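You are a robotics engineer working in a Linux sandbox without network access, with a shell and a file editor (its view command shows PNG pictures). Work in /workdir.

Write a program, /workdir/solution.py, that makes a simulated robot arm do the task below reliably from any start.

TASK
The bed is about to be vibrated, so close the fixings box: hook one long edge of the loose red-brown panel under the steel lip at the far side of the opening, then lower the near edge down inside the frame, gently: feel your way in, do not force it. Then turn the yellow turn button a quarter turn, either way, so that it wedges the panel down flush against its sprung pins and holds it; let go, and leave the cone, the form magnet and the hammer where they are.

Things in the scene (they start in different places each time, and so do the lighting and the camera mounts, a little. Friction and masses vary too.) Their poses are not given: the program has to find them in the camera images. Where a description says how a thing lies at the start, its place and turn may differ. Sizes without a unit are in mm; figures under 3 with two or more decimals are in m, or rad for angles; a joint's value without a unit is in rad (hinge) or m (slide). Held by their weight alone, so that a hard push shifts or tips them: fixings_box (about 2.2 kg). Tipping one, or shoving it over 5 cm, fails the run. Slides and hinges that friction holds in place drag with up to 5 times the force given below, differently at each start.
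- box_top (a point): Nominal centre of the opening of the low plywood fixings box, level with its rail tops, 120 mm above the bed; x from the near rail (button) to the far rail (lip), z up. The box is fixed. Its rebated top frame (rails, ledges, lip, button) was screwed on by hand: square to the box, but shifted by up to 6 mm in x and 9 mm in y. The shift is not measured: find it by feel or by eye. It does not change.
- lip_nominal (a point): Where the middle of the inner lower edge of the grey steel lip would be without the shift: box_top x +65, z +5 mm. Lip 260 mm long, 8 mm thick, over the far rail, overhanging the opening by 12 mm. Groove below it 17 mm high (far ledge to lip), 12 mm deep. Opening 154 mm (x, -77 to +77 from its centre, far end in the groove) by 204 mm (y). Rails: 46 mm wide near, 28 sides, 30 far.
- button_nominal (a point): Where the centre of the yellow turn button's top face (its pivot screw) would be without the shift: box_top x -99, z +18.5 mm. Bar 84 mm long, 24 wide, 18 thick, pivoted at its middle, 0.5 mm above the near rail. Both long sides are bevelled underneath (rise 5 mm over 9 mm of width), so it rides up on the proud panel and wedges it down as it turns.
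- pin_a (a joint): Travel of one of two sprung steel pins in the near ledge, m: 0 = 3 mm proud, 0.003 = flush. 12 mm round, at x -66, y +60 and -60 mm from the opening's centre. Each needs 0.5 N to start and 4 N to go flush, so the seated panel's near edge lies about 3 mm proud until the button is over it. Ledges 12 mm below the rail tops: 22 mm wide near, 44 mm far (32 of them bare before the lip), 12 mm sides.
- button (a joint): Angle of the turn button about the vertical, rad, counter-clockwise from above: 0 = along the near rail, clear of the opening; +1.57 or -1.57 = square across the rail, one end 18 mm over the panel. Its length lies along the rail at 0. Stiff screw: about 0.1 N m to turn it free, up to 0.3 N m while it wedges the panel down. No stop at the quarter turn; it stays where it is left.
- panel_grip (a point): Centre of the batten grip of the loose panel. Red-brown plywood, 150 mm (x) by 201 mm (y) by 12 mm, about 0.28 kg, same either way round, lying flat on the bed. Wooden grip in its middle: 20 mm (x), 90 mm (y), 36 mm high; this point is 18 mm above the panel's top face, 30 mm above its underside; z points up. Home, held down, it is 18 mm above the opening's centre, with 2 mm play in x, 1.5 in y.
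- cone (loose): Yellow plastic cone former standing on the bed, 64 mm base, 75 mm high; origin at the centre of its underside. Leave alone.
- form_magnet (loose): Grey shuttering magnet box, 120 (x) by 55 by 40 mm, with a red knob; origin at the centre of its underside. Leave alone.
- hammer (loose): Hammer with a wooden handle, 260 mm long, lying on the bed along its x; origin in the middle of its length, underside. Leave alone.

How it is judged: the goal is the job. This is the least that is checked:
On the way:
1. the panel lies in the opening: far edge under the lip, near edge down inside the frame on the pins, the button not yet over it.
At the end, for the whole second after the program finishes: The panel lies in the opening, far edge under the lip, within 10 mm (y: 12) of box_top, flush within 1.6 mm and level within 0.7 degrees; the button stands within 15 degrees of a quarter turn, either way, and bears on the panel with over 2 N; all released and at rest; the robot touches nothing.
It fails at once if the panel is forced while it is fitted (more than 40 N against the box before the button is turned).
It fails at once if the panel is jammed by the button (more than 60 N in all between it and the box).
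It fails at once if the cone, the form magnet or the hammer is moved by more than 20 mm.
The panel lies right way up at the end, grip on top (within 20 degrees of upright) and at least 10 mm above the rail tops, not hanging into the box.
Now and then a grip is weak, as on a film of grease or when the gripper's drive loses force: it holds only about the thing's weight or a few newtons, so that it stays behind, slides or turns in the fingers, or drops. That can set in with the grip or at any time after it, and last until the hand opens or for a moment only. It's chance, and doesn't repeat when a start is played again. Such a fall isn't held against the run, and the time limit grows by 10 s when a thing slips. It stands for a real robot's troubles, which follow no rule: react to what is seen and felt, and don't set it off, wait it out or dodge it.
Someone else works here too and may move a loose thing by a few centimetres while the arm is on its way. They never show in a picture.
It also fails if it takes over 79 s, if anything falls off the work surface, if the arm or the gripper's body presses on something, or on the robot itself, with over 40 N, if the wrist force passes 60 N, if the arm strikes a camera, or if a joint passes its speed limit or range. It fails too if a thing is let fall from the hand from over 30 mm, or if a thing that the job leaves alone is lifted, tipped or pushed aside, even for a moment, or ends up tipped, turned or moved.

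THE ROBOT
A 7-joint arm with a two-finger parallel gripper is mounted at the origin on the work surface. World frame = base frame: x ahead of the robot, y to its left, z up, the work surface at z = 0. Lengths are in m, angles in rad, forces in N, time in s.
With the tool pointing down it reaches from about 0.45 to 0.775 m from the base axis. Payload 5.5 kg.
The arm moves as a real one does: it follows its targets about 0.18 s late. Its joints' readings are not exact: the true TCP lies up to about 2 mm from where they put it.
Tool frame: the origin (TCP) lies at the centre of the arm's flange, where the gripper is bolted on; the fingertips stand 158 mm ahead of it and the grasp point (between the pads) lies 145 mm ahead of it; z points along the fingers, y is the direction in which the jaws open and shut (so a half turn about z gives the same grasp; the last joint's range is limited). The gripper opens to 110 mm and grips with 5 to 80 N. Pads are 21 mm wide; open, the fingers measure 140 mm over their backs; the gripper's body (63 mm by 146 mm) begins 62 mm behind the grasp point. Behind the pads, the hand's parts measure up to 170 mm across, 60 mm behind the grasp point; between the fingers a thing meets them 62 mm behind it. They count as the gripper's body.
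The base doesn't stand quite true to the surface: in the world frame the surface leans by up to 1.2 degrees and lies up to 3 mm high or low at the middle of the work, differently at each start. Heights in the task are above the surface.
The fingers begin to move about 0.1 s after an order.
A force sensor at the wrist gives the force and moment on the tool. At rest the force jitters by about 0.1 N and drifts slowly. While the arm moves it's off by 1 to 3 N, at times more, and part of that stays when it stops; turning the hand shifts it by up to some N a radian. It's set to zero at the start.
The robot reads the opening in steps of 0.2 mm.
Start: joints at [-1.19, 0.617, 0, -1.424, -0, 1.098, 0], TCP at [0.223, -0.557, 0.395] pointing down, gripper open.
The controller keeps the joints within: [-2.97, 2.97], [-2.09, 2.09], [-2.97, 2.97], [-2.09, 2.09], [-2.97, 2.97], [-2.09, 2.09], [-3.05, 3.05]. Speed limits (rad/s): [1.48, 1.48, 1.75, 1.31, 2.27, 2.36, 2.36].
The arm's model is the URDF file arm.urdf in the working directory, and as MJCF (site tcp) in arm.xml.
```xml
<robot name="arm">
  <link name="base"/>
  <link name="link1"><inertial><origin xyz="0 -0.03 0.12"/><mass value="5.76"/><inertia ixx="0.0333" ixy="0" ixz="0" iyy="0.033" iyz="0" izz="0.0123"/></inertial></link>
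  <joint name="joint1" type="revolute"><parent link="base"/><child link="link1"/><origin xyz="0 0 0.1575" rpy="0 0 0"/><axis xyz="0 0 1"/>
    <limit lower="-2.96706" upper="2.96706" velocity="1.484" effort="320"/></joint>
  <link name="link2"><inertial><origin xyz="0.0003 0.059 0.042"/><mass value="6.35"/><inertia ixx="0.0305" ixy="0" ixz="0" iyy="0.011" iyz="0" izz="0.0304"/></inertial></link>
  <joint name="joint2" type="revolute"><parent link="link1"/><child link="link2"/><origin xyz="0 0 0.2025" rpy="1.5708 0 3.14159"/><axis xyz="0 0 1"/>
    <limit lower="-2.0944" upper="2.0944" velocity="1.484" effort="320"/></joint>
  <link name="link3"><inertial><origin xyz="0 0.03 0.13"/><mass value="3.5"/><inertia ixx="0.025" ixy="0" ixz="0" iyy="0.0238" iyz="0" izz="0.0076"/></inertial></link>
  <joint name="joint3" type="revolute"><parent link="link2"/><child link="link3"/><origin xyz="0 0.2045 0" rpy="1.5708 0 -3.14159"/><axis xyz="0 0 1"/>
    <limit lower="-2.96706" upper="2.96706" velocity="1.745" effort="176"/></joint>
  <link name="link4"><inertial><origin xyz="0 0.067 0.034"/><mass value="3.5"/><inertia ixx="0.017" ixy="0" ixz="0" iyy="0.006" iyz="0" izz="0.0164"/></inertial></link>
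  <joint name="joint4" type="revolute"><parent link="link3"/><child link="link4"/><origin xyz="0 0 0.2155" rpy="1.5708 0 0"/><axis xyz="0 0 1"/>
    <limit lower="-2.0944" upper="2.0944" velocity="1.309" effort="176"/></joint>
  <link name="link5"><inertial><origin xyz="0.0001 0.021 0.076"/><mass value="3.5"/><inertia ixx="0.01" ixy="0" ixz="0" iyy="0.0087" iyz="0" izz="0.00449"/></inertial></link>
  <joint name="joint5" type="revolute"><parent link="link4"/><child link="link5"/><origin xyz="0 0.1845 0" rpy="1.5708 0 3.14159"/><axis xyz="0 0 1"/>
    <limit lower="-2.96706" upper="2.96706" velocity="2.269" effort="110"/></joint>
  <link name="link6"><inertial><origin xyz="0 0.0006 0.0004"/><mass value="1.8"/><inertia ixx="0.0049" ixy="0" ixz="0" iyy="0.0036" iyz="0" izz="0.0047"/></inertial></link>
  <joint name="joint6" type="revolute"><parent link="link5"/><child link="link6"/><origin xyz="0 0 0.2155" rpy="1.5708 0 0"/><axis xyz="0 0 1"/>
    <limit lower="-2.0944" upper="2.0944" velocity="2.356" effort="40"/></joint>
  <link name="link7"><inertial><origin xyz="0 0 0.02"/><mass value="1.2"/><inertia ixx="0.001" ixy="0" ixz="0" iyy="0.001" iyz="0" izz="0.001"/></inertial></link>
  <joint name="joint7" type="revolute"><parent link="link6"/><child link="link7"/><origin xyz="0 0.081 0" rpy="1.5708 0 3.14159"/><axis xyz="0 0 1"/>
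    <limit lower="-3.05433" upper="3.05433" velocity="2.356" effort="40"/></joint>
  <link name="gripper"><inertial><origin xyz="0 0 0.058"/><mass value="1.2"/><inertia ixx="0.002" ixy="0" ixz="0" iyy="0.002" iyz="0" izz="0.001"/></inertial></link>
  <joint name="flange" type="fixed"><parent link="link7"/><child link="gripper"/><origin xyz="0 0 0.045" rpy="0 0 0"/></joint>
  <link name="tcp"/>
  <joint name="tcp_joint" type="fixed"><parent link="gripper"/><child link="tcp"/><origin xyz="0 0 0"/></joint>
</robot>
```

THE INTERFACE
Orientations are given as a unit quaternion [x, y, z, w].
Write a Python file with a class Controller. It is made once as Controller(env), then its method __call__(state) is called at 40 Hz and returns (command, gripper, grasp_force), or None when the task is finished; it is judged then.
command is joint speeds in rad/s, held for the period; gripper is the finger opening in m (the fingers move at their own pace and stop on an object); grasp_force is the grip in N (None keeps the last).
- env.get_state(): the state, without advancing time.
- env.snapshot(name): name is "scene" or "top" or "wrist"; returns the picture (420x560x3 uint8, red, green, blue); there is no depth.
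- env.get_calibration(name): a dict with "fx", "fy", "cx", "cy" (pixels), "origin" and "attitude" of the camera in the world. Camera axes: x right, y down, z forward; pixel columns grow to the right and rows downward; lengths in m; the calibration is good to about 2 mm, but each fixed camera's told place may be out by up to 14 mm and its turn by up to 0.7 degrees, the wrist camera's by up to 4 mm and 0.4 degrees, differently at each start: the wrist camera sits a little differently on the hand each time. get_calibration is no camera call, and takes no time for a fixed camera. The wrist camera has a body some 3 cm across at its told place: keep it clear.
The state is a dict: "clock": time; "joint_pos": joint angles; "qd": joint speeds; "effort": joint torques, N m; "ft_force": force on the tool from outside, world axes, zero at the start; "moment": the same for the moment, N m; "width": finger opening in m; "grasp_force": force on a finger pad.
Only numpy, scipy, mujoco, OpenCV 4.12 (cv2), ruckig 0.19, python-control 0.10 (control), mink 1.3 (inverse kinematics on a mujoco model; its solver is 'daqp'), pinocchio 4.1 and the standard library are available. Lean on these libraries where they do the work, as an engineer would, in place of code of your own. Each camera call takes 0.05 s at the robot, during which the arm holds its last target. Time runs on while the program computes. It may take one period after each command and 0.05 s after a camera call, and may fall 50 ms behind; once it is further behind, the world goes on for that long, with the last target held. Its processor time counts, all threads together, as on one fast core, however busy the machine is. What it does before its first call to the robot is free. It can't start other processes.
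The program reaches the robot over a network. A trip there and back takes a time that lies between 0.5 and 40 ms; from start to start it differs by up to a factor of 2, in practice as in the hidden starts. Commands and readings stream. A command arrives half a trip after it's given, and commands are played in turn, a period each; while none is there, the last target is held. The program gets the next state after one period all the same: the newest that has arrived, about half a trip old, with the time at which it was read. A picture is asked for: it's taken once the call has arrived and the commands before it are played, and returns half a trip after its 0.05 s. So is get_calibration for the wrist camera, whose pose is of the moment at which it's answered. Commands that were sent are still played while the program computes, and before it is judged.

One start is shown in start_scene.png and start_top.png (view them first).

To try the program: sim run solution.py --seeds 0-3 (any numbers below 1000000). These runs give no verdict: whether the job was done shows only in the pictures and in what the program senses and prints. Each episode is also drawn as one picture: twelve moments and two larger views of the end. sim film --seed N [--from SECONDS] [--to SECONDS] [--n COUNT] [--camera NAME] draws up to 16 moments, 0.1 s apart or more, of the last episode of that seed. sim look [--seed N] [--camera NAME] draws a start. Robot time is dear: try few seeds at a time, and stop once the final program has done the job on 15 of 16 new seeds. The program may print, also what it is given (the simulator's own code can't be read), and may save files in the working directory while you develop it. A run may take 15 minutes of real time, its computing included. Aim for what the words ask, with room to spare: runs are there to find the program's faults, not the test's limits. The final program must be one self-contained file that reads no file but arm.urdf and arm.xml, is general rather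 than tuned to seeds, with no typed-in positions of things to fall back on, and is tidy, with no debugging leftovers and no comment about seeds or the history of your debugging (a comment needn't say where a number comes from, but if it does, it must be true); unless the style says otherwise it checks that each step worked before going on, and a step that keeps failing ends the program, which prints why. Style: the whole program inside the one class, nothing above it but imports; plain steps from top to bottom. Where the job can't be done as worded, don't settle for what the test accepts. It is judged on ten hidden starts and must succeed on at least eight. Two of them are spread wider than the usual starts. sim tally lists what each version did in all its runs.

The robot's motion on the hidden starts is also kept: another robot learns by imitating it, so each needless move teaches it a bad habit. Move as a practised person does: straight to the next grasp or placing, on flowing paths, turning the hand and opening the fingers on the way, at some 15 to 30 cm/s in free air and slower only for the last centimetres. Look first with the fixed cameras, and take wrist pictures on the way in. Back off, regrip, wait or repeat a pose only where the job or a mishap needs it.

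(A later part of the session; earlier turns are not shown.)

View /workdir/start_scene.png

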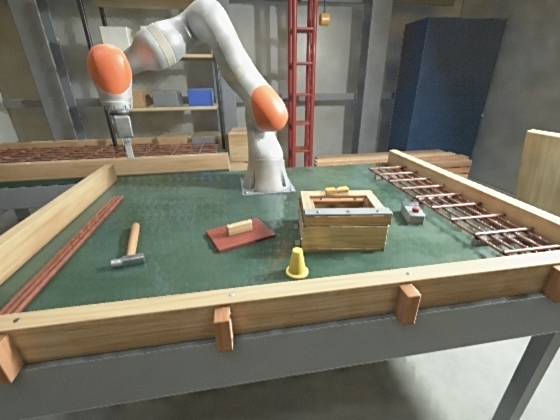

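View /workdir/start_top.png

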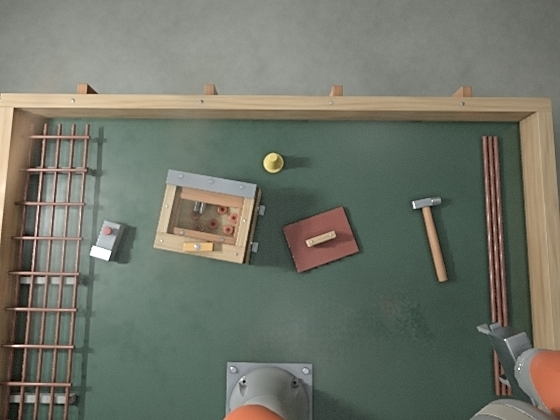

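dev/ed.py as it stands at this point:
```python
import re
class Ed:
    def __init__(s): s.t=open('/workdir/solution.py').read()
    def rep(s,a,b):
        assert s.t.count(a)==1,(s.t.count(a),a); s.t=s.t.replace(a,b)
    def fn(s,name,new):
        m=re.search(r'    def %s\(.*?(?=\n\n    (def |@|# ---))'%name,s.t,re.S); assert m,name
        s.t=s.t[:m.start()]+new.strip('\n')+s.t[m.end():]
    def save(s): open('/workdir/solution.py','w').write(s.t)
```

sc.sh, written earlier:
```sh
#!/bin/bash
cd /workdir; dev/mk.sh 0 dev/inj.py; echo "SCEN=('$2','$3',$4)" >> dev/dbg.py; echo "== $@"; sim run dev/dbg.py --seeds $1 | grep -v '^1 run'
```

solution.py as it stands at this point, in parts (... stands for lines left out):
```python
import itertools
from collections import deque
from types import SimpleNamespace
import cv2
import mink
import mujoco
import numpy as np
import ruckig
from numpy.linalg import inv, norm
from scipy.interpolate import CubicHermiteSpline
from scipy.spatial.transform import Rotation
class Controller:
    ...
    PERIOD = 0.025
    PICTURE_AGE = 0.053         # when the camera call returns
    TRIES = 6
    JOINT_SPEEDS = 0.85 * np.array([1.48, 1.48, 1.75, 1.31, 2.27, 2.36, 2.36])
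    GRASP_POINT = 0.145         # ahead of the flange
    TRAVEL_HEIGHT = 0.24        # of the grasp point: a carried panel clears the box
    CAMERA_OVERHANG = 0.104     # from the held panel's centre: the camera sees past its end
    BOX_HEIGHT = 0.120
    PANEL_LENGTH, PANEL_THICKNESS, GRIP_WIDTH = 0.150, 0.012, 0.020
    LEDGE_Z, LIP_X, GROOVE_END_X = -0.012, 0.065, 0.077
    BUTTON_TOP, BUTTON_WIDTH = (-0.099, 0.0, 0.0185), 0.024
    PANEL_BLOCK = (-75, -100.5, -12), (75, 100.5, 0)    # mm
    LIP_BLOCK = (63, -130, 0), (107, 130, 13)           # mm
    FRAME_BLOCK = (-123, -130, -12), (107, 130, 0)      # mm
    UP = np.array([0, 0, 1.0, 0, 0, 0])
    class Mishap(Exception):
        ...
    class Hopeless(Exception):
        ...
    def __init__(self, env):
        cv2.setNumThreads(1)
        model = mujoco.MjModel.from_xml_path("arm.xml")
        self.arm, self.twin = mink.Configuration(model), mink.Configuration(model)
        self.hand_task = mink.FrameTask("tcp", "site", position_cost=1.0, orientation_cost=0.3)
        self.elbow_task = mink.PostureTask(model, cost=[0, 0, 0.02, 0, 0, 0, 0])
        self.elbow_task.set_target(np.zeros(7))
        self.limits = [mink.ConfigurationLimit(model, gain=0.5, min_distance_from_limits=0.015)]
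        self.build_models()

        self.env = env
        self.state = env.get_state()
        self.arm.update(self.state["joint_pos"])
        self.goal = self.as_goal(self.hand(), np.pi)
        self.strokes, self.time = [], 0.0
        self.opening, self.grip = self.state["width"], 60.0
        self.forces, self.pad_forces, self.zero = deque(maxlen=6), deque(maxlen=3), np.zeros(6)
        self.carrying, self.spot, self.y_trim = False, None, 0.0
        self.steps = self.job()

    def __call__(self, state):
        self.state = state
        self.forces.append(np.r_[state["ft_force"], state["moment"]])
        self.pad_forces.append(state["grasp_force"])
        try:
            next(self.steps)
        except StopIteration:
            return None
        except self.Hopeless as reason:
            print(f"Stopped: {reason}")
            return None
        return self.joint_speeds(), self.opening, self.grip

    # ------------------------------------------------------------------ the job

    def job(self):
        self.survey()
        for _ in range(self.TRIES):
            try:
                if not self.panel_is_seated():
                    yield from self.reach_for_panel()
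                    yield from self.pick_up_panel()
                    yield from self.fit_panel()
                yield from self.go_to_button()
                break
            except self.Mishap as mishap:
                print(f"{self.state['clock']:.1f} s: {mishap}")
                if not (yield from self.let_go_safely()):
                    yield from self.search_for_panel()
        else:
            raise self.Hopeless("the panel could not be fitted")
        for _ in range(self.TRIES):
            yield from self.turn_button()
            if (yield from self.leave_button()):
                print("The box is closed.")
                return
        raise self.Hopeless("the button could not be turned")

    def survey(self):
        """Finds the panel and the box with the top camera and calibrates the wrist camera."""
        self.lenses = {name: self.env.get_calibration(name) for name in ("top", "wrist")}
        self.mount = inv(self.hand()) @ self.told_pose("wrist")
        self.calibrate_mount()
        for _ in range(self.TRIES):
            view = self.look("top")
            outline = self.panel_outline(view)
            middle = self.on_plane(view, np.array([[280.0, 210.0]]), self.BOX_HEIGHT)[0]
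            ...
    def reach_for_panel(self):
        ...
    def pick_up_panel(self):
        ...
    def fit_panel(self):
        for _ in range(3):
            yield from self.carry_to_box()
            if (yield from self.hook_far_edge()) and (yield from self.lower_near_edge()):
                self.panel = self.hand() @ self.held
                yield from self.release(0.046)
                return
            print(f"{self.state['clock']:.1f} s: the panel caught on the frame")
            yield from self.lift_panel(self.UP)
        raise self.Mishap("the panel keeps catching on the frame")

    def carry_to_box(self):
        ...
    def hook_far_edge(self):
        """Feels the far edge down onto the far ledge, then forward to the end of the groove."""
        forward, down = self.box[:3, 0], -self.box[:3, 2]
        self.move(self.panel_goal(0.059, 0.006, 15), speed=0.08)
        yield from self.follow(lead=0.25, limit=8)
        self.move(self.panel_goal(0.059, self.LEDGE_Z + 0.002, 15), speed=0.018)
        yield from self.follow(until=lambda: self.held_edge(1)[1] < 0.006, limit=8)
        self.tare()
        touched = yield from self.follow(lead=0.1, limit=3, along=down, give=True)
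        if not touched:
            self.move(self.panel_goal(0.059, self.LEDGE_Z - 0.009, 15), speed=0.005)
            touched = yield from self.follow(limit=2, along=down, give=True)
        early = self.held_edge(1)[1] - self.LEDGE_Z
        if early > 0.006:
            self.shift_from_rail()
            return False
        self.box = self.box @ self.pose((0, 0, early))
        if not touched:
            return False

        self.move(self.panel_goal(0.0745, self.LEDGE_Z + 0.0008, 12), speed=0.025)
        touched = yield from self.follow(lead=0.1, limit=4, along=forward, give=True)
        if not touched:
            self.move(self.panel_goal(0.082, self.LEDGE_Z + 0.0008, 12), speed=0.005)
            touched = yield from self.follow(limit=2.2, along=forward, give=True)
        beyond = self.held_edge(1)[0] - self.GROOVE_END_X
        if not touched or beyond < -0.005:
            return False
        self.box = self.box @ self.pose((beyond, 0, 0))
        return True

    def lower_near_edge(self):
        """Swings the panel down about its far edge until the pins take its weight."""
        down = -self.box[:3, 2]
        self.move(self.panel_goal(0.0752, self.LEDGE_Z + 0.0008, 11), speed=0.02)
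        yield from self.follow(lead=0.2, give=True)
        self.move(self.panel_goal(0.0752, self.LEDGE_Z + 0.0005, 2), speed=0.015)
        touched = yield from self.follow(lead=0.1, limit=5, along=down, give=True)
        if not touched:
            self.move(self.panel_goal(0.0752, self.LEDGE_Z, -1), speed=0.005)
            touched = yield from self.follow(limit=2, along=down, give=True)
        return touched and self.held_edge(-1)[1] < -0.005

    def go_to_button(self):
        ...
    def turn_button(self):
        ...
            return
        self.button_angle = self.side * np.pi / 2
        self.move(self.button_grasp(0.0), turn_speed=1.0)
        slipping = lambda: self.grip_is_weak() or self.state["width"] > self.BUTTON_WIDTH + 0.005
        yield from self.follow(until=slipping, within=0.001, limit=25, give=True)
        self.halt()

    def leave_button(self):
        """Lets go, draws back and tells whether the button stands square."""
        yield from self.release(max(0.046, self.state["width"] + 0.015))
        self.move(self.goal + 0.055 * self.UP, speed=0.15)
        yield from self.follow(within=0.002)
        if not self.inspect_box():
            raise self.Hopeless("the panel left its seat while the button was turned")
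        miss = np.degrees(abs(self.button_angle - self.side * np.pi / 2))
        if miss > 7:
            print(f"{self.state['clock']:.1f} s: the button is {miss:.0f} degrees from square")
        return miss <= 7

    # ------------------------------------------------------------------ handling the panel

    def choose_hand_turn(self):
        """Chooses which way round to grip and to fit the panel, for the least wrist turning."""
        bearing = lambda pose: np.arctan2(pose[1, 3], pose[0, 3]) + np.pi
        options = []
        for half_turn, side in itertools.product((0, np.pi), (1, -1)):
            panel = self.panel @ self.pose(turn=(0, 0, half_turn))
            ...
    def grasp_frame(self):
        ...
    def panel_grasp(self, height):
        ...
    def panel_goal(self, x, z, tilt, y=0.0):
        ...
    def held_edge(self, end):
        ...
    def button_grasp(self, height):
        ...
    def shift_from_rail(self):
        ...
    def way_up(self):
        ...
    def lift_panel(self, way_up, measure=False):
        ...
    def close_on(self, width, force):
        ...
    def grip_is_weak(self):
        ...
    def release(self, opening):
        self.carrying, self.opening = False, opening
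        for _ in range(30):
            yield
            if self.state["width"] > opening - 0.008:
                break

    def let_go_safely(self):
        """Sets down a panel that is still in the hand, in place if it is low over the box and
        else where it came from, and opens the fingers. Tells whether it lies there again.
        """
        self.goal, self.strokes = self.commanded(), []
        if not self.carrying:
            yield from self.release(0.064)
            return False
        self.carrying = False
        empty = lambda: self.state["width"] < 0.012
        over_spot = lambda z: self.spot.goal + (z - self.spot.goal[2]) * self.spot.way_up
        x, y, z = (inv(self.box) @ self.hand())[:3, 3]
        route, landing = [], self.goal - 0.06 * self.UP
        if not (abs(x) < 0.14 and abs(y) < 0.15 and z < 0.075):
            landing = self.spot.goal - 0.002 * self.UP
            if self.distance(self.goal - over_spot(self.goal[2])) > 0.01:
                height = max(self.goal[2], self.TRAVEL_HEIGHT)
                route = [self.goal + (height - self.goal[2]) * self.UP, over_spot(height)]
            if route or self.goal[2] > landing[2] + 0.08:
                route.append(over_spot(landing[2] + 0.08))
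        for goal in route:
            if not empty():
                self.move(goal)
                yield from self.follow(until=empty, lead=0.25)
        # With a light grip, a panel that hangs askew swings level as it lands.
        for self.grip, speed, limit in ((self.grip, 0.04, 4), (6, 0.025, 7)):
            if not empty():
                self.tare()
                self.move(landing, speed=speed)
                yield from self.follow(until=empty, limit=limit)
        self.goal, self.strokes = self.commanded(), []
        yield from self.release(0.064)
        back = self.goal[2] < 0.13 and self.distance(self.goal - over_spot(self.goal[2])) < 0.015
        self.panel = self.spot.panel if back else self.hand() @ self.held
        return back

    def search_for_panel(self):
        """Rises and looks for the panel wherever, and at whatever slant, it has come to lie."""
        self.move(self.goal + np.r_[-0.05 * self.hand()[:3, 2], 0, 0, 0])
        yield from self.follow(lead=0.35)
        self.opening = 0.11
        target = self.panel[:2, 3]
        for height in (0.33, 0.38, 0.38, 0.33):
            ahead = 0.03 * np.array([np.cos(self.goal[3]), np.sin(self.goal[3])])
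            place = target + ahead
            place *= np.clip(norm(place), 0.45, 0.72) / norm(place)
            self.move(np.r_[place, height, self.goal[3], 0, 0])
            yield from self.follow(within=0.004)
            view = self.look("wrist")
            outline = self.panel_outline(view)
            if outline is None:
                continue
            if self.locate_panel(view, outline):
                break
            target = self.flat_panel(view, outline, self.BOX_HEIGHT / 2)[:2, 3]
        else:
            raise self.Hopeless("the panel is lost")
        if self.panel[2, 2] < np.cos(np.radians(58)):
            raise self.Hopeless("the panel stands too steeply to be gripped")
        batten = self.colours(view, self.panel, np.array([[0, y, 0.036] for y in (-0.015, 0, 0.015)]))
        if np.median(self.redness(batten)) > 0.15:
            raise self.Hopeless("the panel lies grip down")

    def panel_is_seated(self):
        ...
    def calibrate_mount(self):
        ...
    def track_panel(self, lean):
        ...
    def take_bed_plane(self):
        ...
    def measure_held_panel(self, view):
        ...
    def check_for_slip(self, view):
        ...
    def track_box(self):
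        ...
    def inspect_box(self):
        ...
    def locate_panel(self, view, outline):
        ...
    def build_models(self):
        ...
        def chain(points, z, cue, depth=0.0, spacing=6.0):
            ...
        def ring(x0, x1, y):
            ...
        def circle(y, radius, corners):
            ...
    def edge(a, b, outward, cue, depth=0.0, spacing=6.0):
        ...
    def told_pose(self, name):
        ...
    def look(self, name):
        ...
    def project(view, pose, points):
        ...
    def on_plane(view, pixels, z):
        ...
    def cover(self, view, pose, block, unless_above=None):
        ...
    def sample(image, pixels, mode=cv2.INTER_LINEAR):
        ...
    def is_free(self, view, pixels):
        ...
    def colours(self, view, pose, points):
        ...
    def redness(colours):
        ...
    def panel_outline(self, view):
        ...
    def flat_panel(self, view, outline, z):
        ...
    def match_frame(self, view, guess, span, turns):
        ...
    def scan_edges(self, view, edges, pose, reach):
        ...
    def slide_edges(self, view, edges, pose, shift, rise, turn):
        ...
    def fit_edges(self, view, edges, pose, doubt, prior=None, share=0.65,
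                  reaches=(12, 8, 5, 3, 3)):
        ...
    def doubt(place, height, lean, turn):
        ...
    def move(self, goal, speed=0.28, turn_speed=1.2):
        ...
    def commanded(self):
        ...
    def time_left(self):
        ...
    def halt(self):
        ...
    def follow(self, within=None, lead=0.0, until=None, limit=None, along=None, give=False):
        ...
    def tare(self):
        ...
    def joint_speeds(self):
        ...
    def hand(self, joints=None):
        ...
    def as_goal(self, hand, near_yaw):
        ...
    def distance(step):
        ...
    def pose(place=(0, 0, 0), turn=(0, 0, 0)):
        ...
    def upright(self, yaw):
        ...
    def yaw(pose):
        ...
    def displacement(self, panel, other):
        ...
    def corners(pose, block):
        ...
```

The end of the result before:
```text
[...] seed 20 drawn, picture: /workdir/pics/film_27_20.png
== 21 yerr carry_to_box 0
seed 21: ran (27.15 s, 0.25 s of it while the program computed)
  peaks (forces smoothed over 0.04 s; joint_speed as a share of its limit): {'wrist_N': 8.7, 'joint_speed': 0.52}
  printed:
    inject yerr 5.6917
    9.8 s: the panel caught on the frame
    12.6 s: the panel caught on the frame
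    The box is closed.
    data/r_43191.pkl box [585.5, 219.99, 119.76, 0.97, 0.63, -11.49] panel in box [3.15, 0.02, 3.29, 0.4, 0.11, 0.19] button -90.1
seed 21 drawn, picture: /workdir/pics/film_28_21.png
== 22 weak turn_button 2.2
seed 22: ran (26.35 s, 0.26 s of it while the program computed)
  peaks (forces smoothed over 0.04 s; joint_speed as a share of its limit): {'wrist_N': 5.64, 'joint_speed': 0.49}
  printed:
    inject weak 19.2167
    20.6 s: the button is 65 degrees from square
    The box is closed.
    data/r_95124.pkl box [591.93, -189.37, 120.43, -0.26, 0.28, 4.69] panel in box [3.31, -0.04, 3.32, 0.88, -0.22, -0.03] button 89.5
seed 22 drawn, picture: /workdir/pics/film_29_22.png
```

```bash
cd /workdir; python - <<'E'
import pickle
for n in ('36275','77931'):
  print(n)
  for e in pickle.load(open(f'data/r_{n}.pkl','rb'))['ev'][10:45]: print(e[:170])
E
python dev/plot.py data/r_77931.pkl 9 32 2>/dev/null
```

View /workdir/m.png

View /workdir/m2.png

View /workdir/pics/film_25_18.png

```text
36275
9.98   fit slip_marks [551.71, -264.94, 181.68, 9.67, -2.2, -12.66] True sd [0.12, 0.32, 0.42] score 12.2 held [18.79, 0.26, -16.65, 0.34, -0.03, -89.87] 
9.98   fit frame_edges [572.23, -277.71, 117.76, -0.58, 0.23, -12.62] True sd [0.28, 0.19, 0.62] score 12.9  
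9.98 hook_far_edge
10.21 let_go_safely
10.86 search_for_panel
12.46   fit panel_edges [552.03, -243.7, 11.82, 0.02, 0.11, 166.37] False sd [8.87, 8.58, 16.91] score 0.0  
12.46   fit panel_edges [552.34, -271.27, 138.18, 9.66, -6.21, 166.6] True sd [0.33, 0.73, 1.07] score 15.9  
12.46   fit panel_edges [552.36, -271.29, 138.23, 9.71, -6.22, 166.61] True sd [0.33, 0.76, 1.13] score 15.7  
12.46   fit panel_edges [552.41, -271.33, 138.33, 9.91, -6.25, -13.37] True sd [0.33, 0.76, 1.13] score 16.0  
12.46   fit panel_edges [552.28, -271.41, 138.11, 9.48, -6.44, -13.4] True sd [0.33, 0.79, 1.15] score 15.5  
12.46   fit panel_edges [567.87, -288.79, 213.12, 54.29, -14.19, 76.02] False sd [1.15, 1.99, 1.62] score 5.0  
12.46   fit panel_edges [529.29, -286.0, 223.71, -54.27, 7.66, 74.28] False sd [2.59, 5.16, 3.24] score 5.8  
12.46   fit sunk_panel_edges [578.46, -266.86, 119.0, 2.21, -0.5, -17.29] False sd [4.61, 2.57, 2.87] score 3.6  inbox [3.72, 11.95, 1.21, 2.88, -0.1, -4.67]
12.46   fit sunk_panel_edges [574.83, -268.87, 125.56, 6.84, -1.54, -15.08] False sd [4.48, 2.53, 2.84] score 4.0  inbox [0.69, 9.19, 7.8, 7.63, -0.11, -2.45]
12.46   fit sunk_panel_edges [574.72, -275.45, 135.37, 10.8, -3.99, -13.15] False sd [4.28, 1.2, 2.04] score 4.9  inbox [2.13, 2.72, 17.59, 12.05, -1.64, -0.51]
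12.46 reach_for_panel
13.01   fit panel_edges [552.02, -271.61, 137.03, 9.98, -6.23, -13.35] True sd [0.31, 0.44, 0.82] score 17.9  
13.68   fit panel_edges [553.1, -269.93, 136.84, 9.98, -6.23, -13.41] True sd [0.44, 0.3, 0.77] score 6.8  
14.61 pick_up_panel
14.93 lift_panel
15.43   fit panel_edges [553.08, -269.56, 148.13, 10.1, -6.03, -13.35] True sd [1.31, 0.24, 0.62] score 8.5 held [18.66, 0.26, -16.41, 0.23, -0.04, -89.95] 
15.73 carry_to_box
15.88   fit slip_marks [553.39, -269.49, 203.79, 10.08, -5.99, -13.35] True sd [0.09, 0.3, 0.32] score 16.5 held [18.84, 0.27, -16.41, 0.26, -0.04, -89.95] 
15.88   fit frame_edges [571.97, -277.62, 118.71, -0.59, 0.23, -12.72] True sd [0.35, 0.21, 0.63] score 10.3  
16.66   fit slip_marks [550.49, -266.66, 183.13, 9.74, -2.15, -12.73] True sd [0.11, 0.33, 0.39] score 12.7 held [18.79, 0.22, -16.34, 0.27, -0.03, -89.95] 
16.66   fit frame_edges [572.41, -277.49, 117.91, -0.55, 0.24, -12.57] True sd [0.26, 0.2, 0.6] score 13.0  
16.66 hook_far_edge
18.56   halt far [58.97, -11.65, 27.19] F [-0.39  0.12  2.15  0.1  -0.    0.01]
19.93   halt far [76.81, -11.33, 19.9] F [-2.68  0.53  1.81  0.12  0.62  0.14]
19.93 lower_near_edge
21.63   halt far [75.15, -11.84, -9.52] F [-0.31  0.22  2.59  0.24  0.64  0.02]
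21.86 go_to_button
23.28   fit button_edges [474.91, -254.84, 135.94, -0.55, 0.24, -2.32] True sd [0.28, 0.41, 0.49] score 5.7  inbox [-99.52, 0.9, 18.48, -0.0, 0.0, 10.25]
23.28   fit sunk_panel_edges [569.03, -278.21, 119.49, -0.59, 0.26, -12.45] True sd [0.26, 0.37, 3.0] score 8.9  inbox [-2.22, -2.3, 1.03, -0.05, 0.02, 0.12]
23.28 turn_button
77931
10.47   fit slip_marks [455.05, -252.53, 186.95, 9.37, 0.52, 0.65] True sd [0.13, 0.36, 0.38] score 11.3 held [19.03, 0.2, -17.54, -0.54, -0.02, -90.12] 
10.47   fit frame_edges [478.29, -257.13, 123.0, -1.24, 0.44, 0.78] True sd [0.27, 0.2, 0.73] score 12.8  
10.47 hook_far_edge
12.14   halt far [59.0, -10.3, 28.52] F [-0.25  0.05  2.35  0.05  0.14 -0.02]
12.19 let_go_safely
12.77 search_for_panel
14.53   fit panel_edges [455.54, -232.94, 12.05, -0.04, 0.04, 0.75] False sd [8.64, 8.21, 17.22] score 0.0  
14.53   fit panel_edges [463.93, -257.37, 137.42, 9.91, 0.59, 0.74] True sd [0.46, 1.03, 1.45] score 9.9  
14.53   fit panel_edges [463.98, -257.39, 137.63, 10.03, 0.67, 0.75] True sd [0.44, 1.02, 1.44] score 10.0  
14.53   fit panel_edges [464.15, -257.39, 137.96, 10.46, 0.87, 0.79] True sd [0.43, 1.04, 1.46] score 10.1  
14.53   fit panel_edges [459.95, -269.64, 139.53, -6.1, -19.34, -6.47] False sd [2.36, 1.27, 6.4] score 8.4  
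14.53   fit panel_edges [482.92, -272.53, 211.77, 57.13, -0.5, 91.47] False sd [2.6, 3.44, 2.98] score 2.4  
14.53   fit panel_edges [443.74, -276.65, 216.38, -54.96, -4.89, 87.67] False sd [3.92, 9.48, 6.68] score 5.2  
14.53   fit sunk_panel_edges [458.69, -256.82, 127.35, 0.34, -0.97, 0.18] False sd [1.03, 1.12, 1.82] score 6.2  inbox [-19.5, 0.54, 3.07, 1.56, -1.43, -0.58]
14.53   fit sunk_panel_edges [462.57, -257.28, 135.24, 6.13, -0.16, 0.44] False sd [0.65, 1.16, 1.68] score 6.9  inbox [-15.45, -0.03, 10.88, 7.36, -0.69, -0.28]
14.53   fit sunk_panel_edges [465.64, -258.8, 142.28, 10.97, 1.67, 1.13] True sd [0.44, 1.08, 2.43] score 8.4  inbox [-12.25, -1.65, 17.84, 12.23, 1.08, 0.45]
14.53 reach_for_panel
15.06   fit panel_edges [463.87, -256.33, 137.13, 10.23, 1.02, 0.68] True sd [0.35, 0.41, 1.14] score 14.4  
15.74   fit panel_edges [463.81, -257.2, 137.88, 10.23, 1.01, 0.64] True sd [0.41, 0.28, 0.69] score 7.8  
16.67 pick_up_panel
16.99 lift_panel
17.50   fit panel_edges [463.38, -257.47, 148.79, 10.39, 0.25, 0.5] True sd [1.34, 0.29, 0.69] score 6.4 held [19.1, 0.56, -16.9, -0.74, -0.12, -90.14] 
17.80 carry_to_box
18.03   fit slip_marks [463.57, -256.92, 211.34, 10.34, 0.61, 0.5] True sd [0.1, 0.39, 0.31] score 13.8 held [19.82, 0.5, -17.34, -0.41, -0.12, -90.13] 
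18.03   fit frame_edges [478.49, -256.48, 123.64, -1.21, 0.44, 0.87] True sd [0.38, 0.31, 0.73] score 10.7  
18.84   fit slip_marks [454.36, -249.97, 186.66, 9.36, 0.85, 0.77] True sd [0.14, 0.41, 0.39] score 9.8 held [19.83, 0.46, -17.22, -0.47, -0.12, -90.14] 
18.84   fit frame_edges [478.6, -257.12, 123.56, -1.3, 0.41, 0.75] True sd [0.27, 0.22, 0.6] score 14.3  
18.84 hook_far_edge
20.84   halt far [58.97, -12.05, 26.78] F [-1.24 -0.13  2.29  0.11  0.05  0.01]
22.42   halt far [77.78, -11.28, 19.94] F [-3.35  0.22  0.68 -0.01  0.66  0.02]
22.42 lower_near_edge
24.17   halt far [75.17, -11.78, -9.85] F [-0.76 -0.26  2.59  0.05  0.76  0.01]
24.39 go_to_button
25.82   fit button_edges [380.27, -257.51, 140.15, -1.3, 0.41, 2.1] True sd [0.21, 0.36, 0.49] score 9.1  inbox [-98.44, 0.76, 18.42, 0.0, 0.0, 1.35]
25.82   fit sunk_panel_edges [477.59, -258.2, 125.02, -1.04, 0.5, 0.88] True sd [0.22, 0.41, 3.0] score 9.2  inbox [-2.06, -1.84, 1.09, 0.27, 0.09, 0.13]
```

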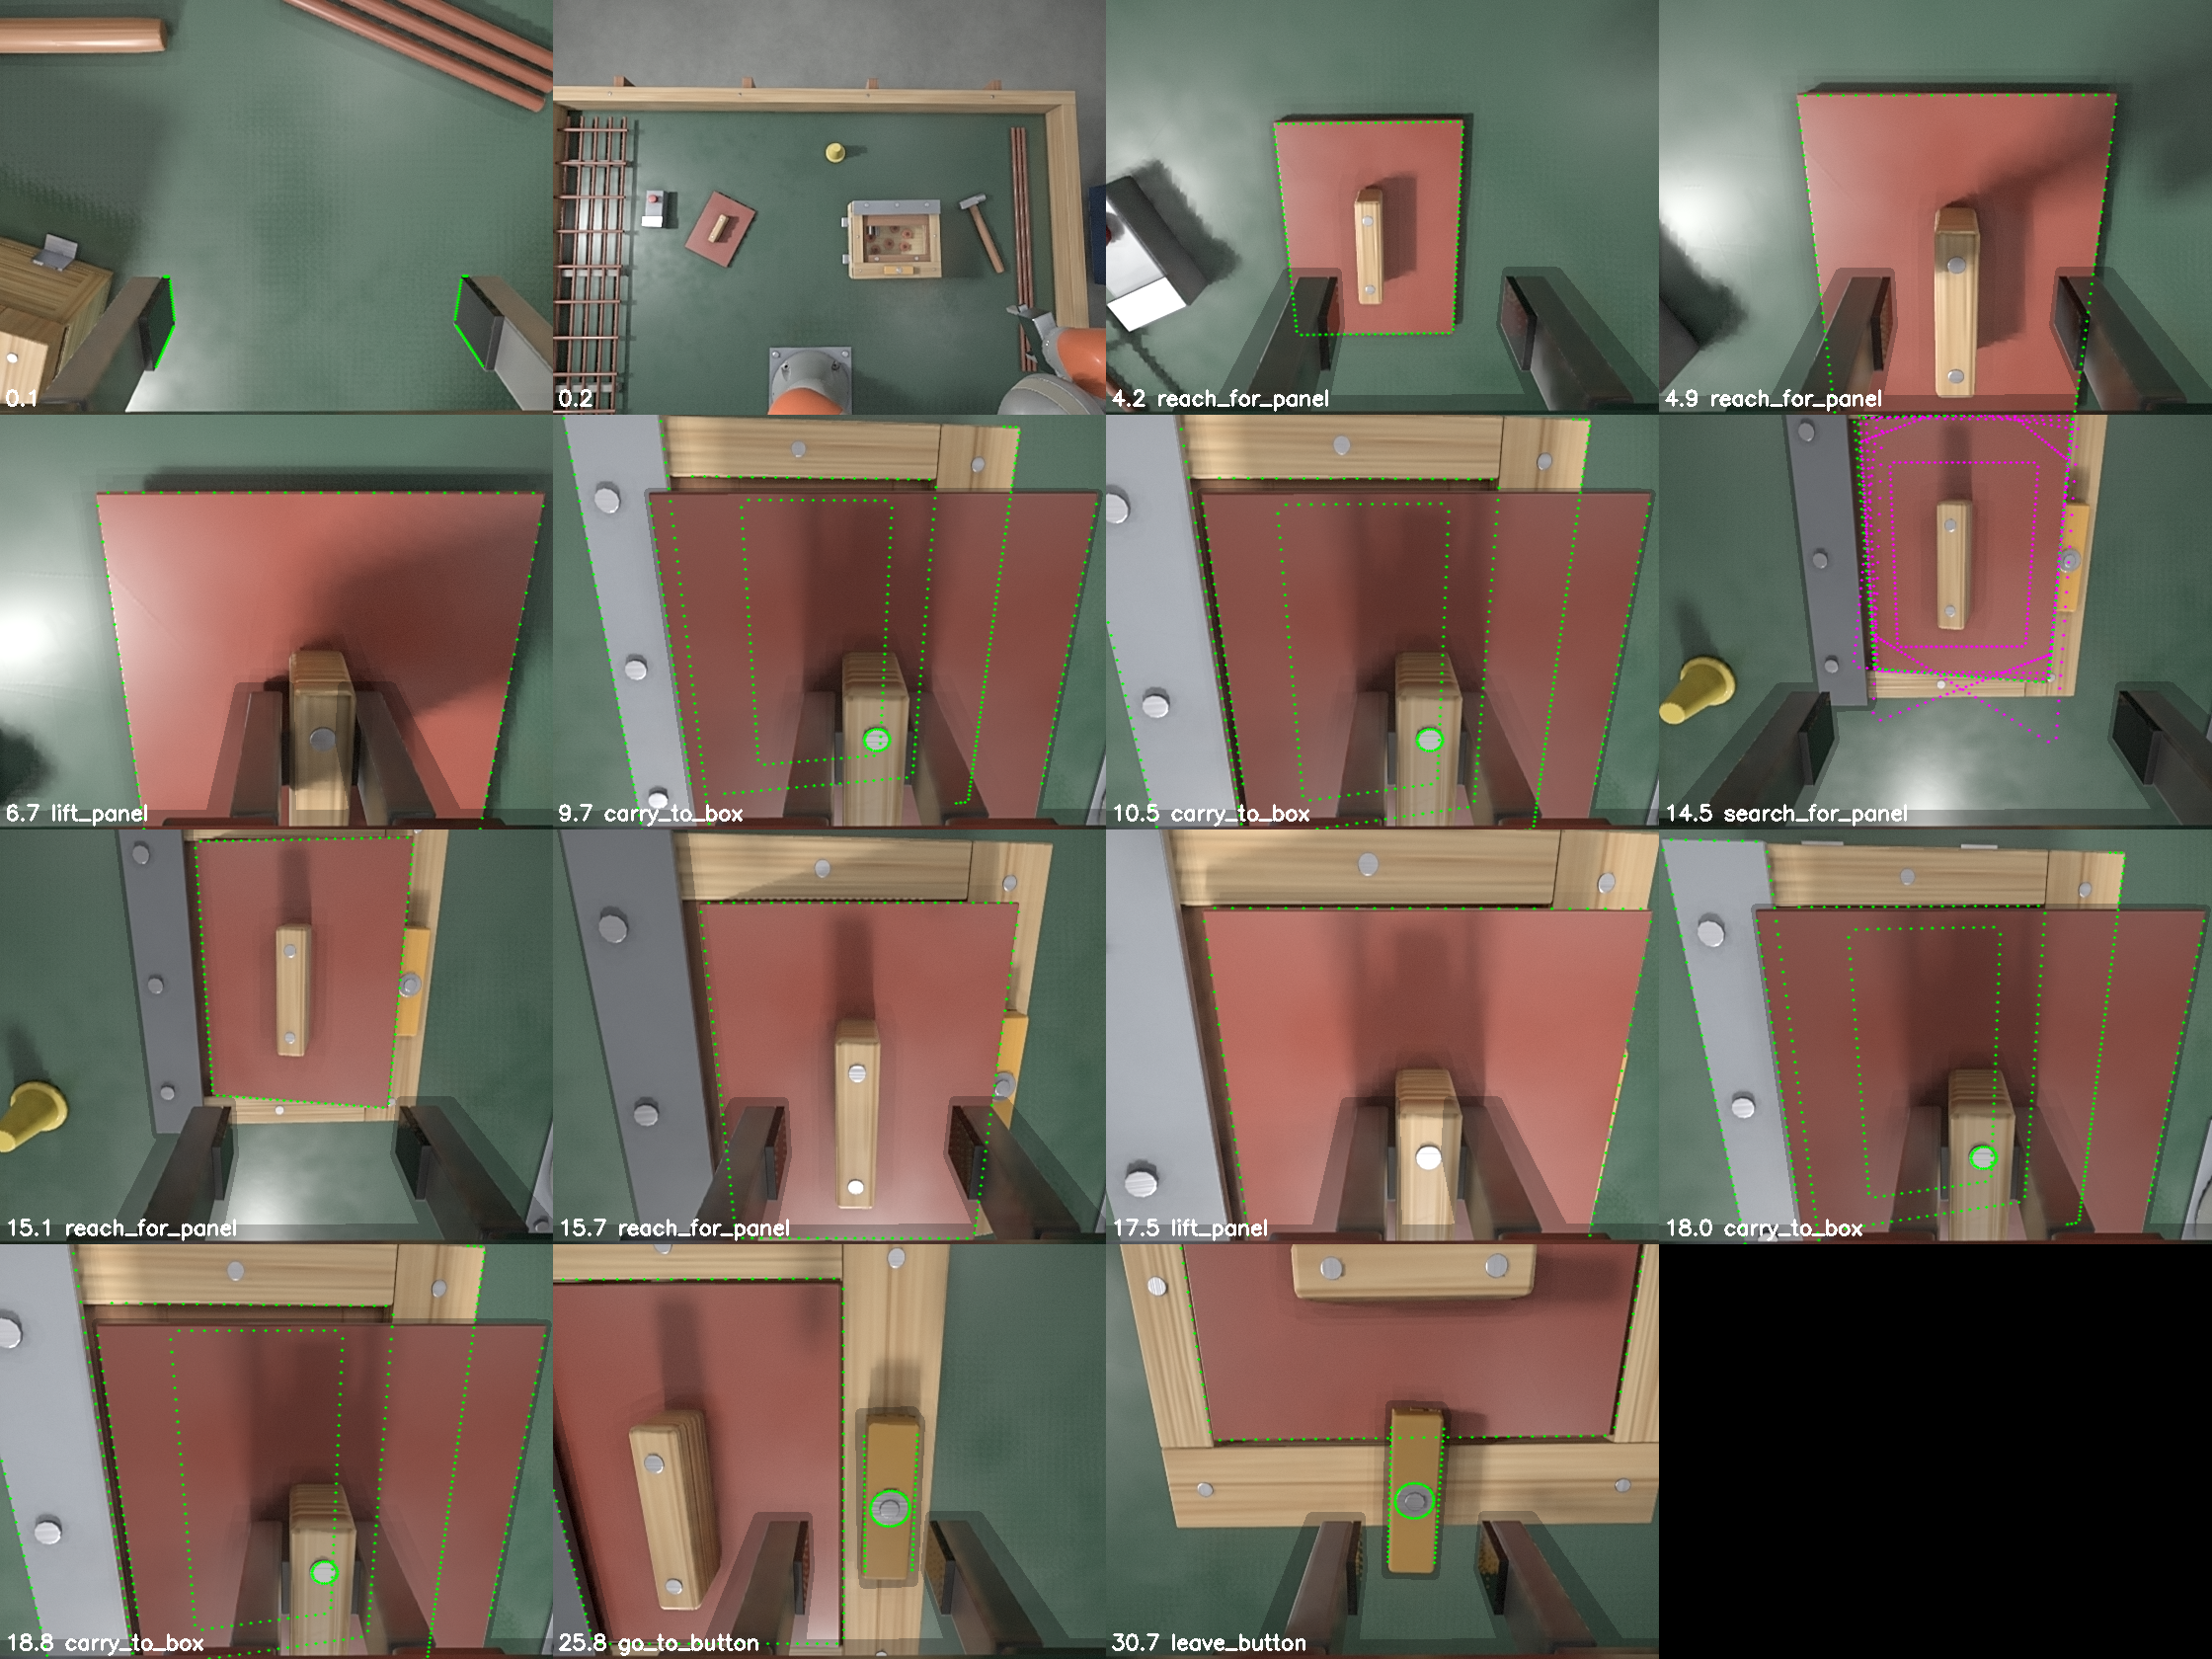

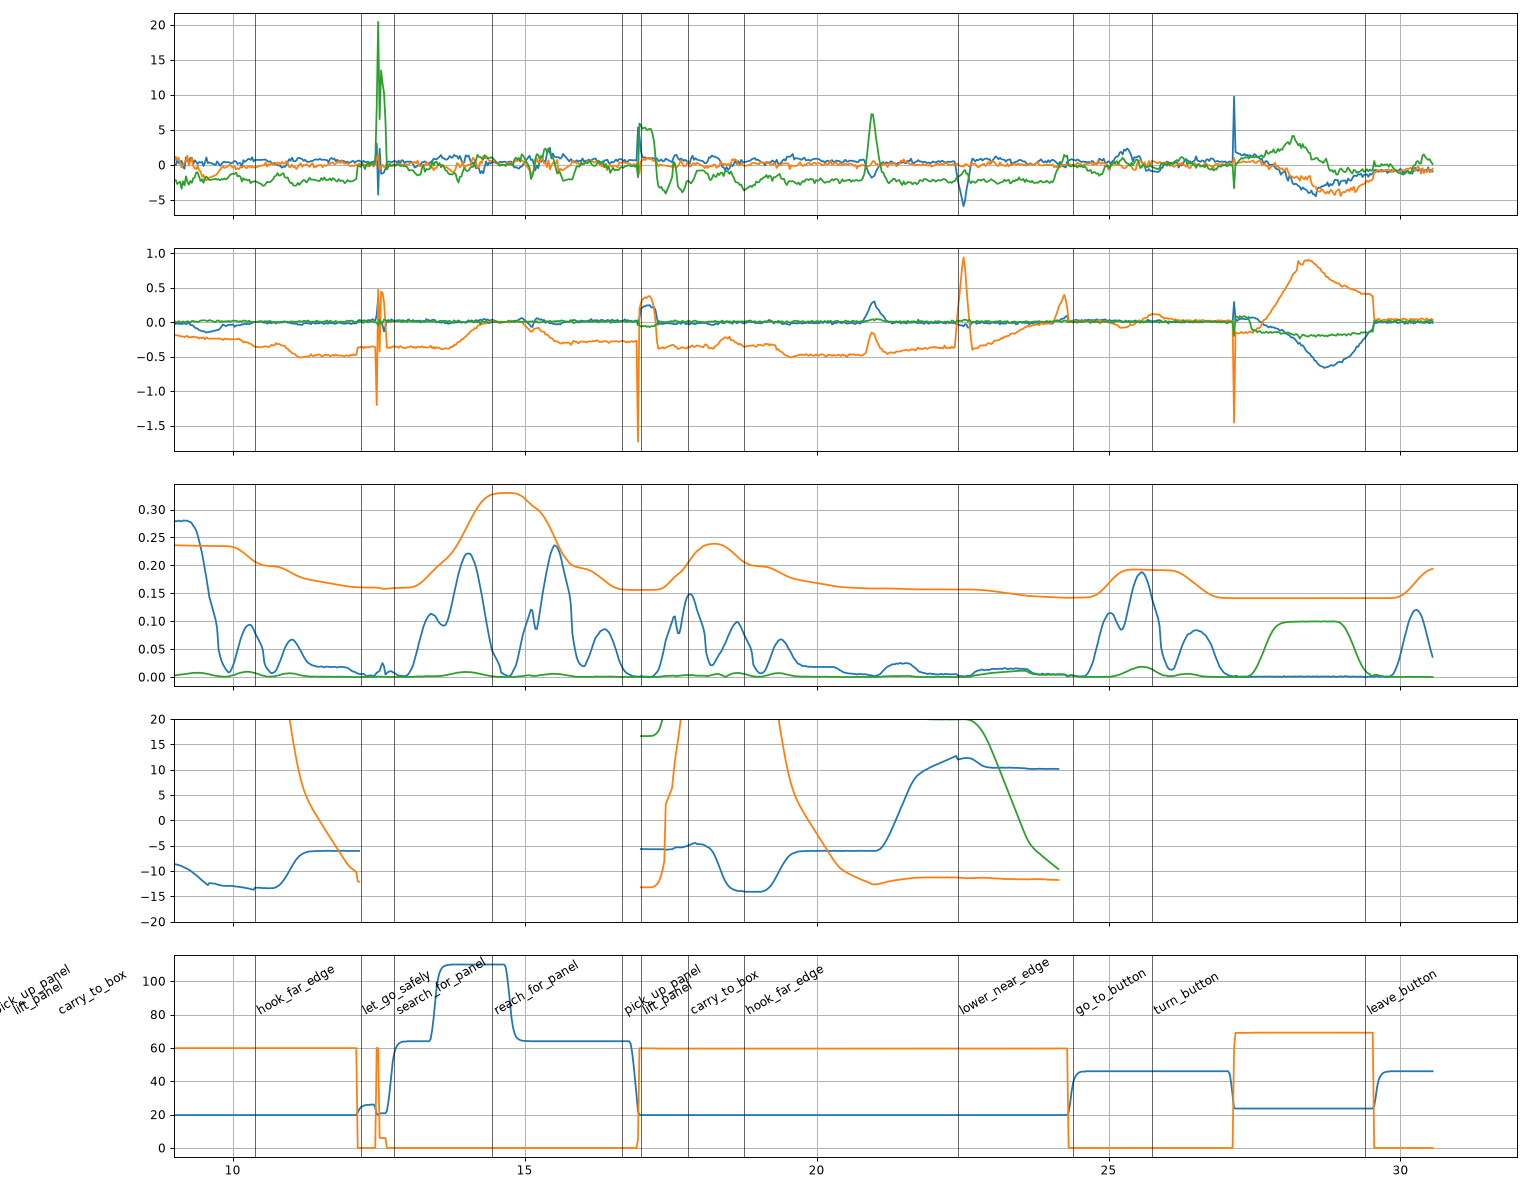

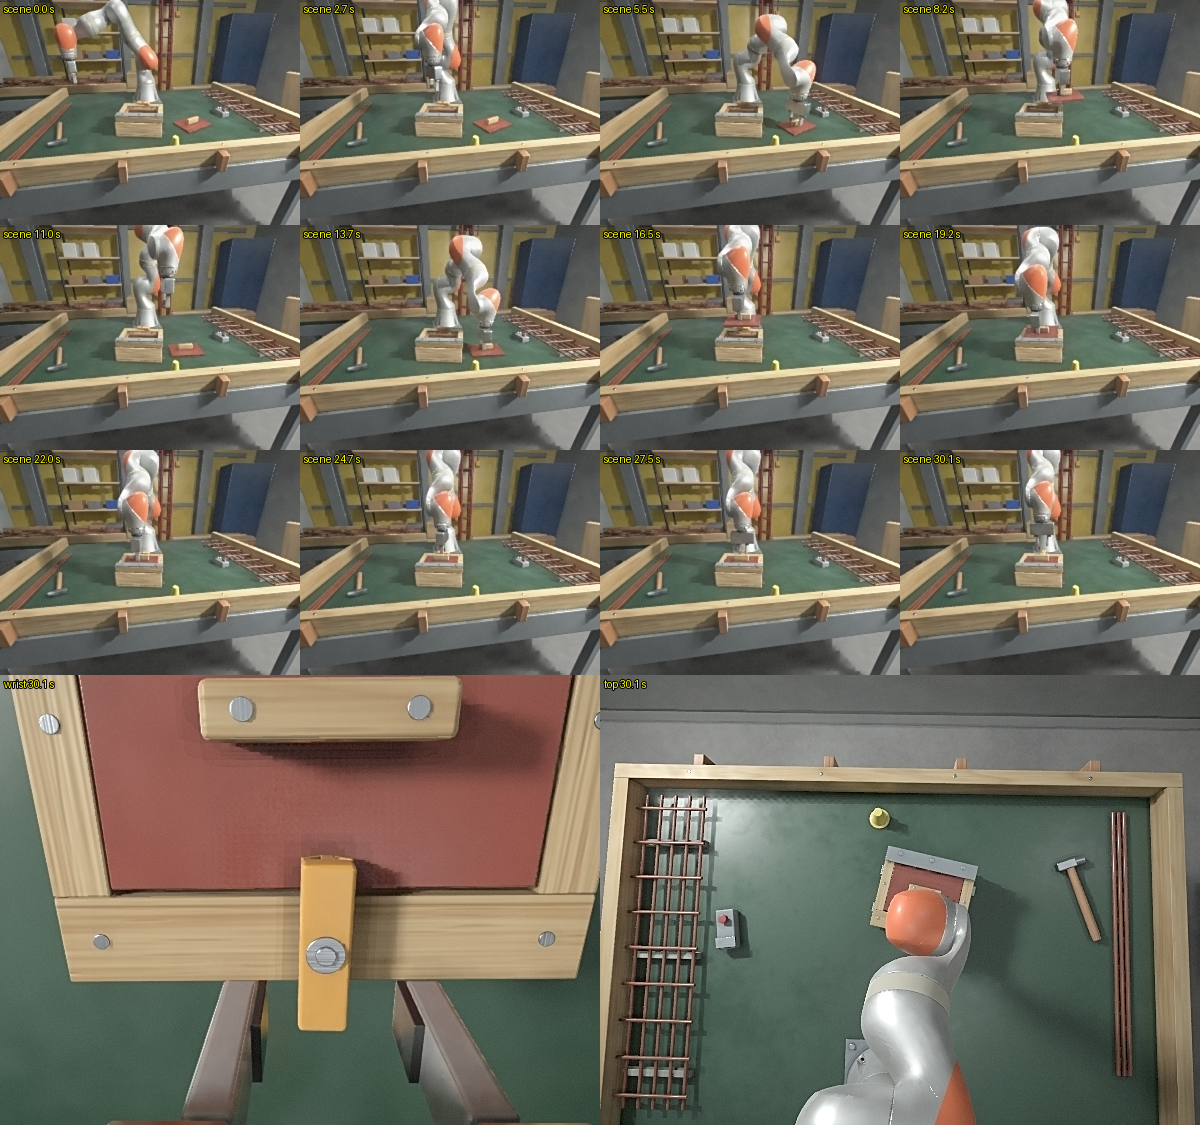

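```bash
cd /workdir; cat > dev/e9.py <<'E'
from ed import Ed
e=Ed()
e.fn('job','''
    def job(self):
        self.survey()
        for attempt in range(self.TRIES):
            try:
                if attempt and not (yield from self.let_go_safely()):
                    yield from self.search_for_panel()
                if not self.panel_is_seated():
                    yield from self.reach_for_panel()
                    yield from self.pick_up_panel()
                    yield from self.fit_panel()
                yield from self.go_to_button()
                break
            except self.Mishap as mishap:
                self.report(mishap)
        else:
            raise self.Hopeless("the panel could not be fitted")
        for _ in range(self.TRIES):
            yield from self.turn_button()
            if (yield from self.leave_button()):
                self.report("the box is closed")
                return
        raise self.Hopeless("the button could not be turned")

    def report(self, news):
        print(f"{self.state['clock']:.1f} s: {news}")
''')
e.rep('''        except self.Hopeless as reason:
            print(f"Stopped: {reason}")''','''        except (self.Hopeless, self.Mishap) as reason:
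            self.report(f"stopped, because {reason}")''')
e.rep('''            print(f"{self.state['clock']:.1f} s: the panel caught on the frame")
''','''            self.report("the panel did not go in as expected")
            self.box_doubt = self.box_doubt + self.doubt(2, 3, 0.1, 0.3)
''')
e.rep("the panel keeps catching on the frame","the panel does not go in with this grip")
e.fn('leave_button','''
    def leave_button(self):
        """Lets go, draws back and tells whether the button stands square."""
        yield from self.release(max(0.046, self.state["width"] + 0.015))
        self.move(np.r_[self.goal[:2], self.button_grasp(0.055)[2], self.goal[3:]], speed=0.15)
        yield from self.follow(within=0.002)
        seated = self.inspect_box()
        miss = np.degrees(abs(self.button_angle - self.side * np.pi / 2))
        if miss > 7:
            self.report(f"the button is {miss:.0f} degrees from square")
            return False
        if not seated:
            raise self.Hopeless("the panel does not look flush under the button")
        return True
''')
e.rep('''        self.box = self.box @ self.pose((0, 0, early))
        if not touched:
            return False
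''','''        if not touched:
            return False
        self.box = self.box @ self.pose((0, 0, early))
''')
e.rep('''            touched = yield from self.follow(limit=2, along=down, give=True)
        return touched and self.held_edge(-1)[1] < -0.005''','''            yield from self.follow(limit=2, along=down, give=True)
        return self.held_edge(-1)[1] < -0.005''')
e.fn('let_go_safely','''
    def let_go_safely(self):
        """Opens the fingers, first setting a carried panel back where it came from unless it is
        already down in the opening. Tells whether it lies where it came from.
        """
        self.goal, self.strokes = self.commanded(), []
        if not self.carrying:
            yield from self.release(0.064)
            return False
        self.carrying = False
        over_spot = lambda z: self.spot.goal + (z - self.spot.goal[2]) * self.spot.way_up
        off_line = lambda: self.distance(self.goal - over_spot(self.goal[2])) > 0.012
        empty = lambda: self.state["width"] < 0.012
        panel = inv(self.box) @ self.hand() @ self.held
        if norm(panel[:2, 3]) > 0.05 or self.corners(panel, self.PANEL_BLOCK)[:, 2].min() > 0.004:
            route, landing = [], self.spot.goal - 0.001 * self.UP
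            if off_line():
                height = max(self.goal[2], self.TRAVEL_HEIGHT)
                route = [self.goal + (height - self.goal[2]) * self.UP, over_spot(height)]
            if route or self.goal[2] > landing[2] + 0.08:
                route.append(over_spot(landing[2] + 0.08))
            for goal in route:
                if not empty():
                    self.move(goal)
                    yield from self.follow(until=empty, lead=0.2)
            # With a light grip, a panel that hangs askew swings level as it lands.
            for grip, speed, limit in ((self.grip, 0.04, 4), (6, 0.025, 7)):
                if not empty():
                    self.grip = grip
                    self.tare()
                    self.move(landing, speed=speed)
                    yield from self.follow(until=empty, limit=limit)
            self.goal, self.strokes = self.commanded(), []
        yield from self.release(0.064)
        back = self.goal[2] < 0.13 and not off_line()
        self.panel = self.spot.panel if back else self.hand() @ self.held
        return back
''')
e.rep('''        for height in (0.33, 0.38, 0.38, 0.33):
            ahead = 0.03 * np.array([np.cos(self.goal[3]), np.sin(self.goal[3])])
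            place = target + ahead
            place *= np.clip(norm(place), 0.45, 0.72) / norm(place)
''','''        for height in (0.35, 0.40, 0.40, 0.33):
            place = target * np.clip(norm(target), 0.45, 0.72) / norm(target)
''')
e.rep('''        self.arm, self.twin =''','''        model.jnt_range[3, 1] = -0.2    # the elbow never straightens
        self.arm, self.twin =''')
e.save()
E
(cd dev; python e9.py); python - <<'E'
import pickle,numpy as np
for n,t in (('15392',2.9),('8631',3.1),('27704',4.4),('1385',2.8),('92625',3.3),('92331',3.4),('22896',3.9),('77931',3.6)):
    D=pickle.load(open(f'/workdir/data/r_{n}.pkl','rb')); L=D['log']; l=min(L,key=lambda l:abs(l[0]['clock']-t)); g=[l for l in L if l[5]=='pick_up_panel'][0]
    print(n,np.round(l[3][:3,3]-g[3][:3,3],3),[round(v.t,2) for v in D['views'] if v.by=='reach_for_panel'][:4])
E
cat >> dev/inj.py <<'E'
_lower=Controller.lower_near_edge
def lower(s):
    ok=yield from _lower(s)
    if SCEN[0]=='unhook' and not getattr(s,'did',0): s.did=1; return False
    return ok
Controller.lower_near_edge=lower
E
dev/sc.sh 23 unhook none 0; dev/sc.sh 24 drop lower_near_edge 0.1; dev/sc.sh 25 drop carry_to_box 1.0; dev/sc.sh 26 weak carry_to_box 0.7
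```

```text
15392 [-0.086 -0.185  0.198] [3.67, 4.43]
8631 [-0.011 -0.024  0.166] [3.07, 3.75, 4.28]
27704 [0.03  0.008 0.168] [4.39, 5.1, 5.73]
1385 [-0.01   0.008  0.173] [2.77, 3.48, 4.05]
92625 [-0.081 -0.115  0.195] [4.06, 4.8, 8.89]
92331 [-0.068 -0.146  0.193] [4.01, 4.73]
22896 [-0.042 -0.057  0.187] [4.17, 4.88, 11.73, 12.39]
77931 [ 0.003 -0.171  0.197] [4.18, 4.94, 15.06, 15.74]
== 23 unhook none 0
seed 23: ran (29.2 s, 0.31 s of it while the program computed)
  peaks (forces smoothed over 0.04 s; joint_speed as a share of its limit): {'wrist_N': 6.43, 'joint_speed': 0.42}; upsets: ['panel was moved 27 mm at 2.1 s']
  printed:
    13.1 s: the panel did not go in as expected
    27.8 s: the box is closed
    data/r_29736.pkl box [499.22, 202.68, 121.51, 0.24, 0.7, -10.85] panel in box [1.11, -1.3, -0.92, -0.24, 0.35, -0.01] button -88.9
seed 23 drawn, picture: /workdir/pics/film_30_23.png
== 24 drop lower_near_edge 0.1
seed 24: stopped at 17.62 s: the force at the wrist passed 60 N (17.62 s, 0.27 s of it while the program computed)
  peaks (forces smoothed over 0.04 s; joint_speed as a share of its limit): {'wrist_N': 60.85, 'joint_speed': 0.43}; upsets: ['panel was moved 35 mm at 3.2 s']
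  printed:
    inject drop 13.0667
    13.3 s: the grip on the panel has given way
    17.6 s: the fingers met something on the way to the grip
    17.6 s: the hand ran into something
seed 24 drawn, picture: /workdir/pics/film_31_24.png
== 25 drop carry_to_box 1.0
seed 25: ran (28.19 s, 0.3 s of it while the program computed)
  peaks (forces smoothed over 0.04 s; joint_speed as a share of its limit): {'wrist_N': 5.89, 'joint_speed': 0.54}
  printed:
    inject drop 6.0083
    6.2 s: the grip on the panel has given way
    26.8 s: the box is closed
    data/r_47999.pkl box [480.86, 221.28, 120.85, 0.46, 0.62, -3.51] panel in box [0.29, 0.84, 2.94, 0.64, 0.23, 0.16] button 91.4
seed 25 drawn, picture: /workdir/pics/film_32_25.png
== 26 weak carry_to_box 0.7
seed 26: ran (29.4 s, 0.28 s of it while the program computed)
  peaks (forces smoothed over 0.04 s; joint_speed as a share of its limit): {'wrist_N': 11.69, 'joint_speed': 0.47}
  printed:
    inject weak 6.2833
    6.4 s: the grip on the panel has given way
    28.0 s: the box is closed
    data/r_36660.pkl box [559.91, 148.64, 117.46, -0.21, 0.53, 6.16] panel in box [3.59, 0.16, 2.99, 0.54, 0.21, -0.09] button -89.3
seed 26 drawn, picture: /workdir/pics/film_33_26.png
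```

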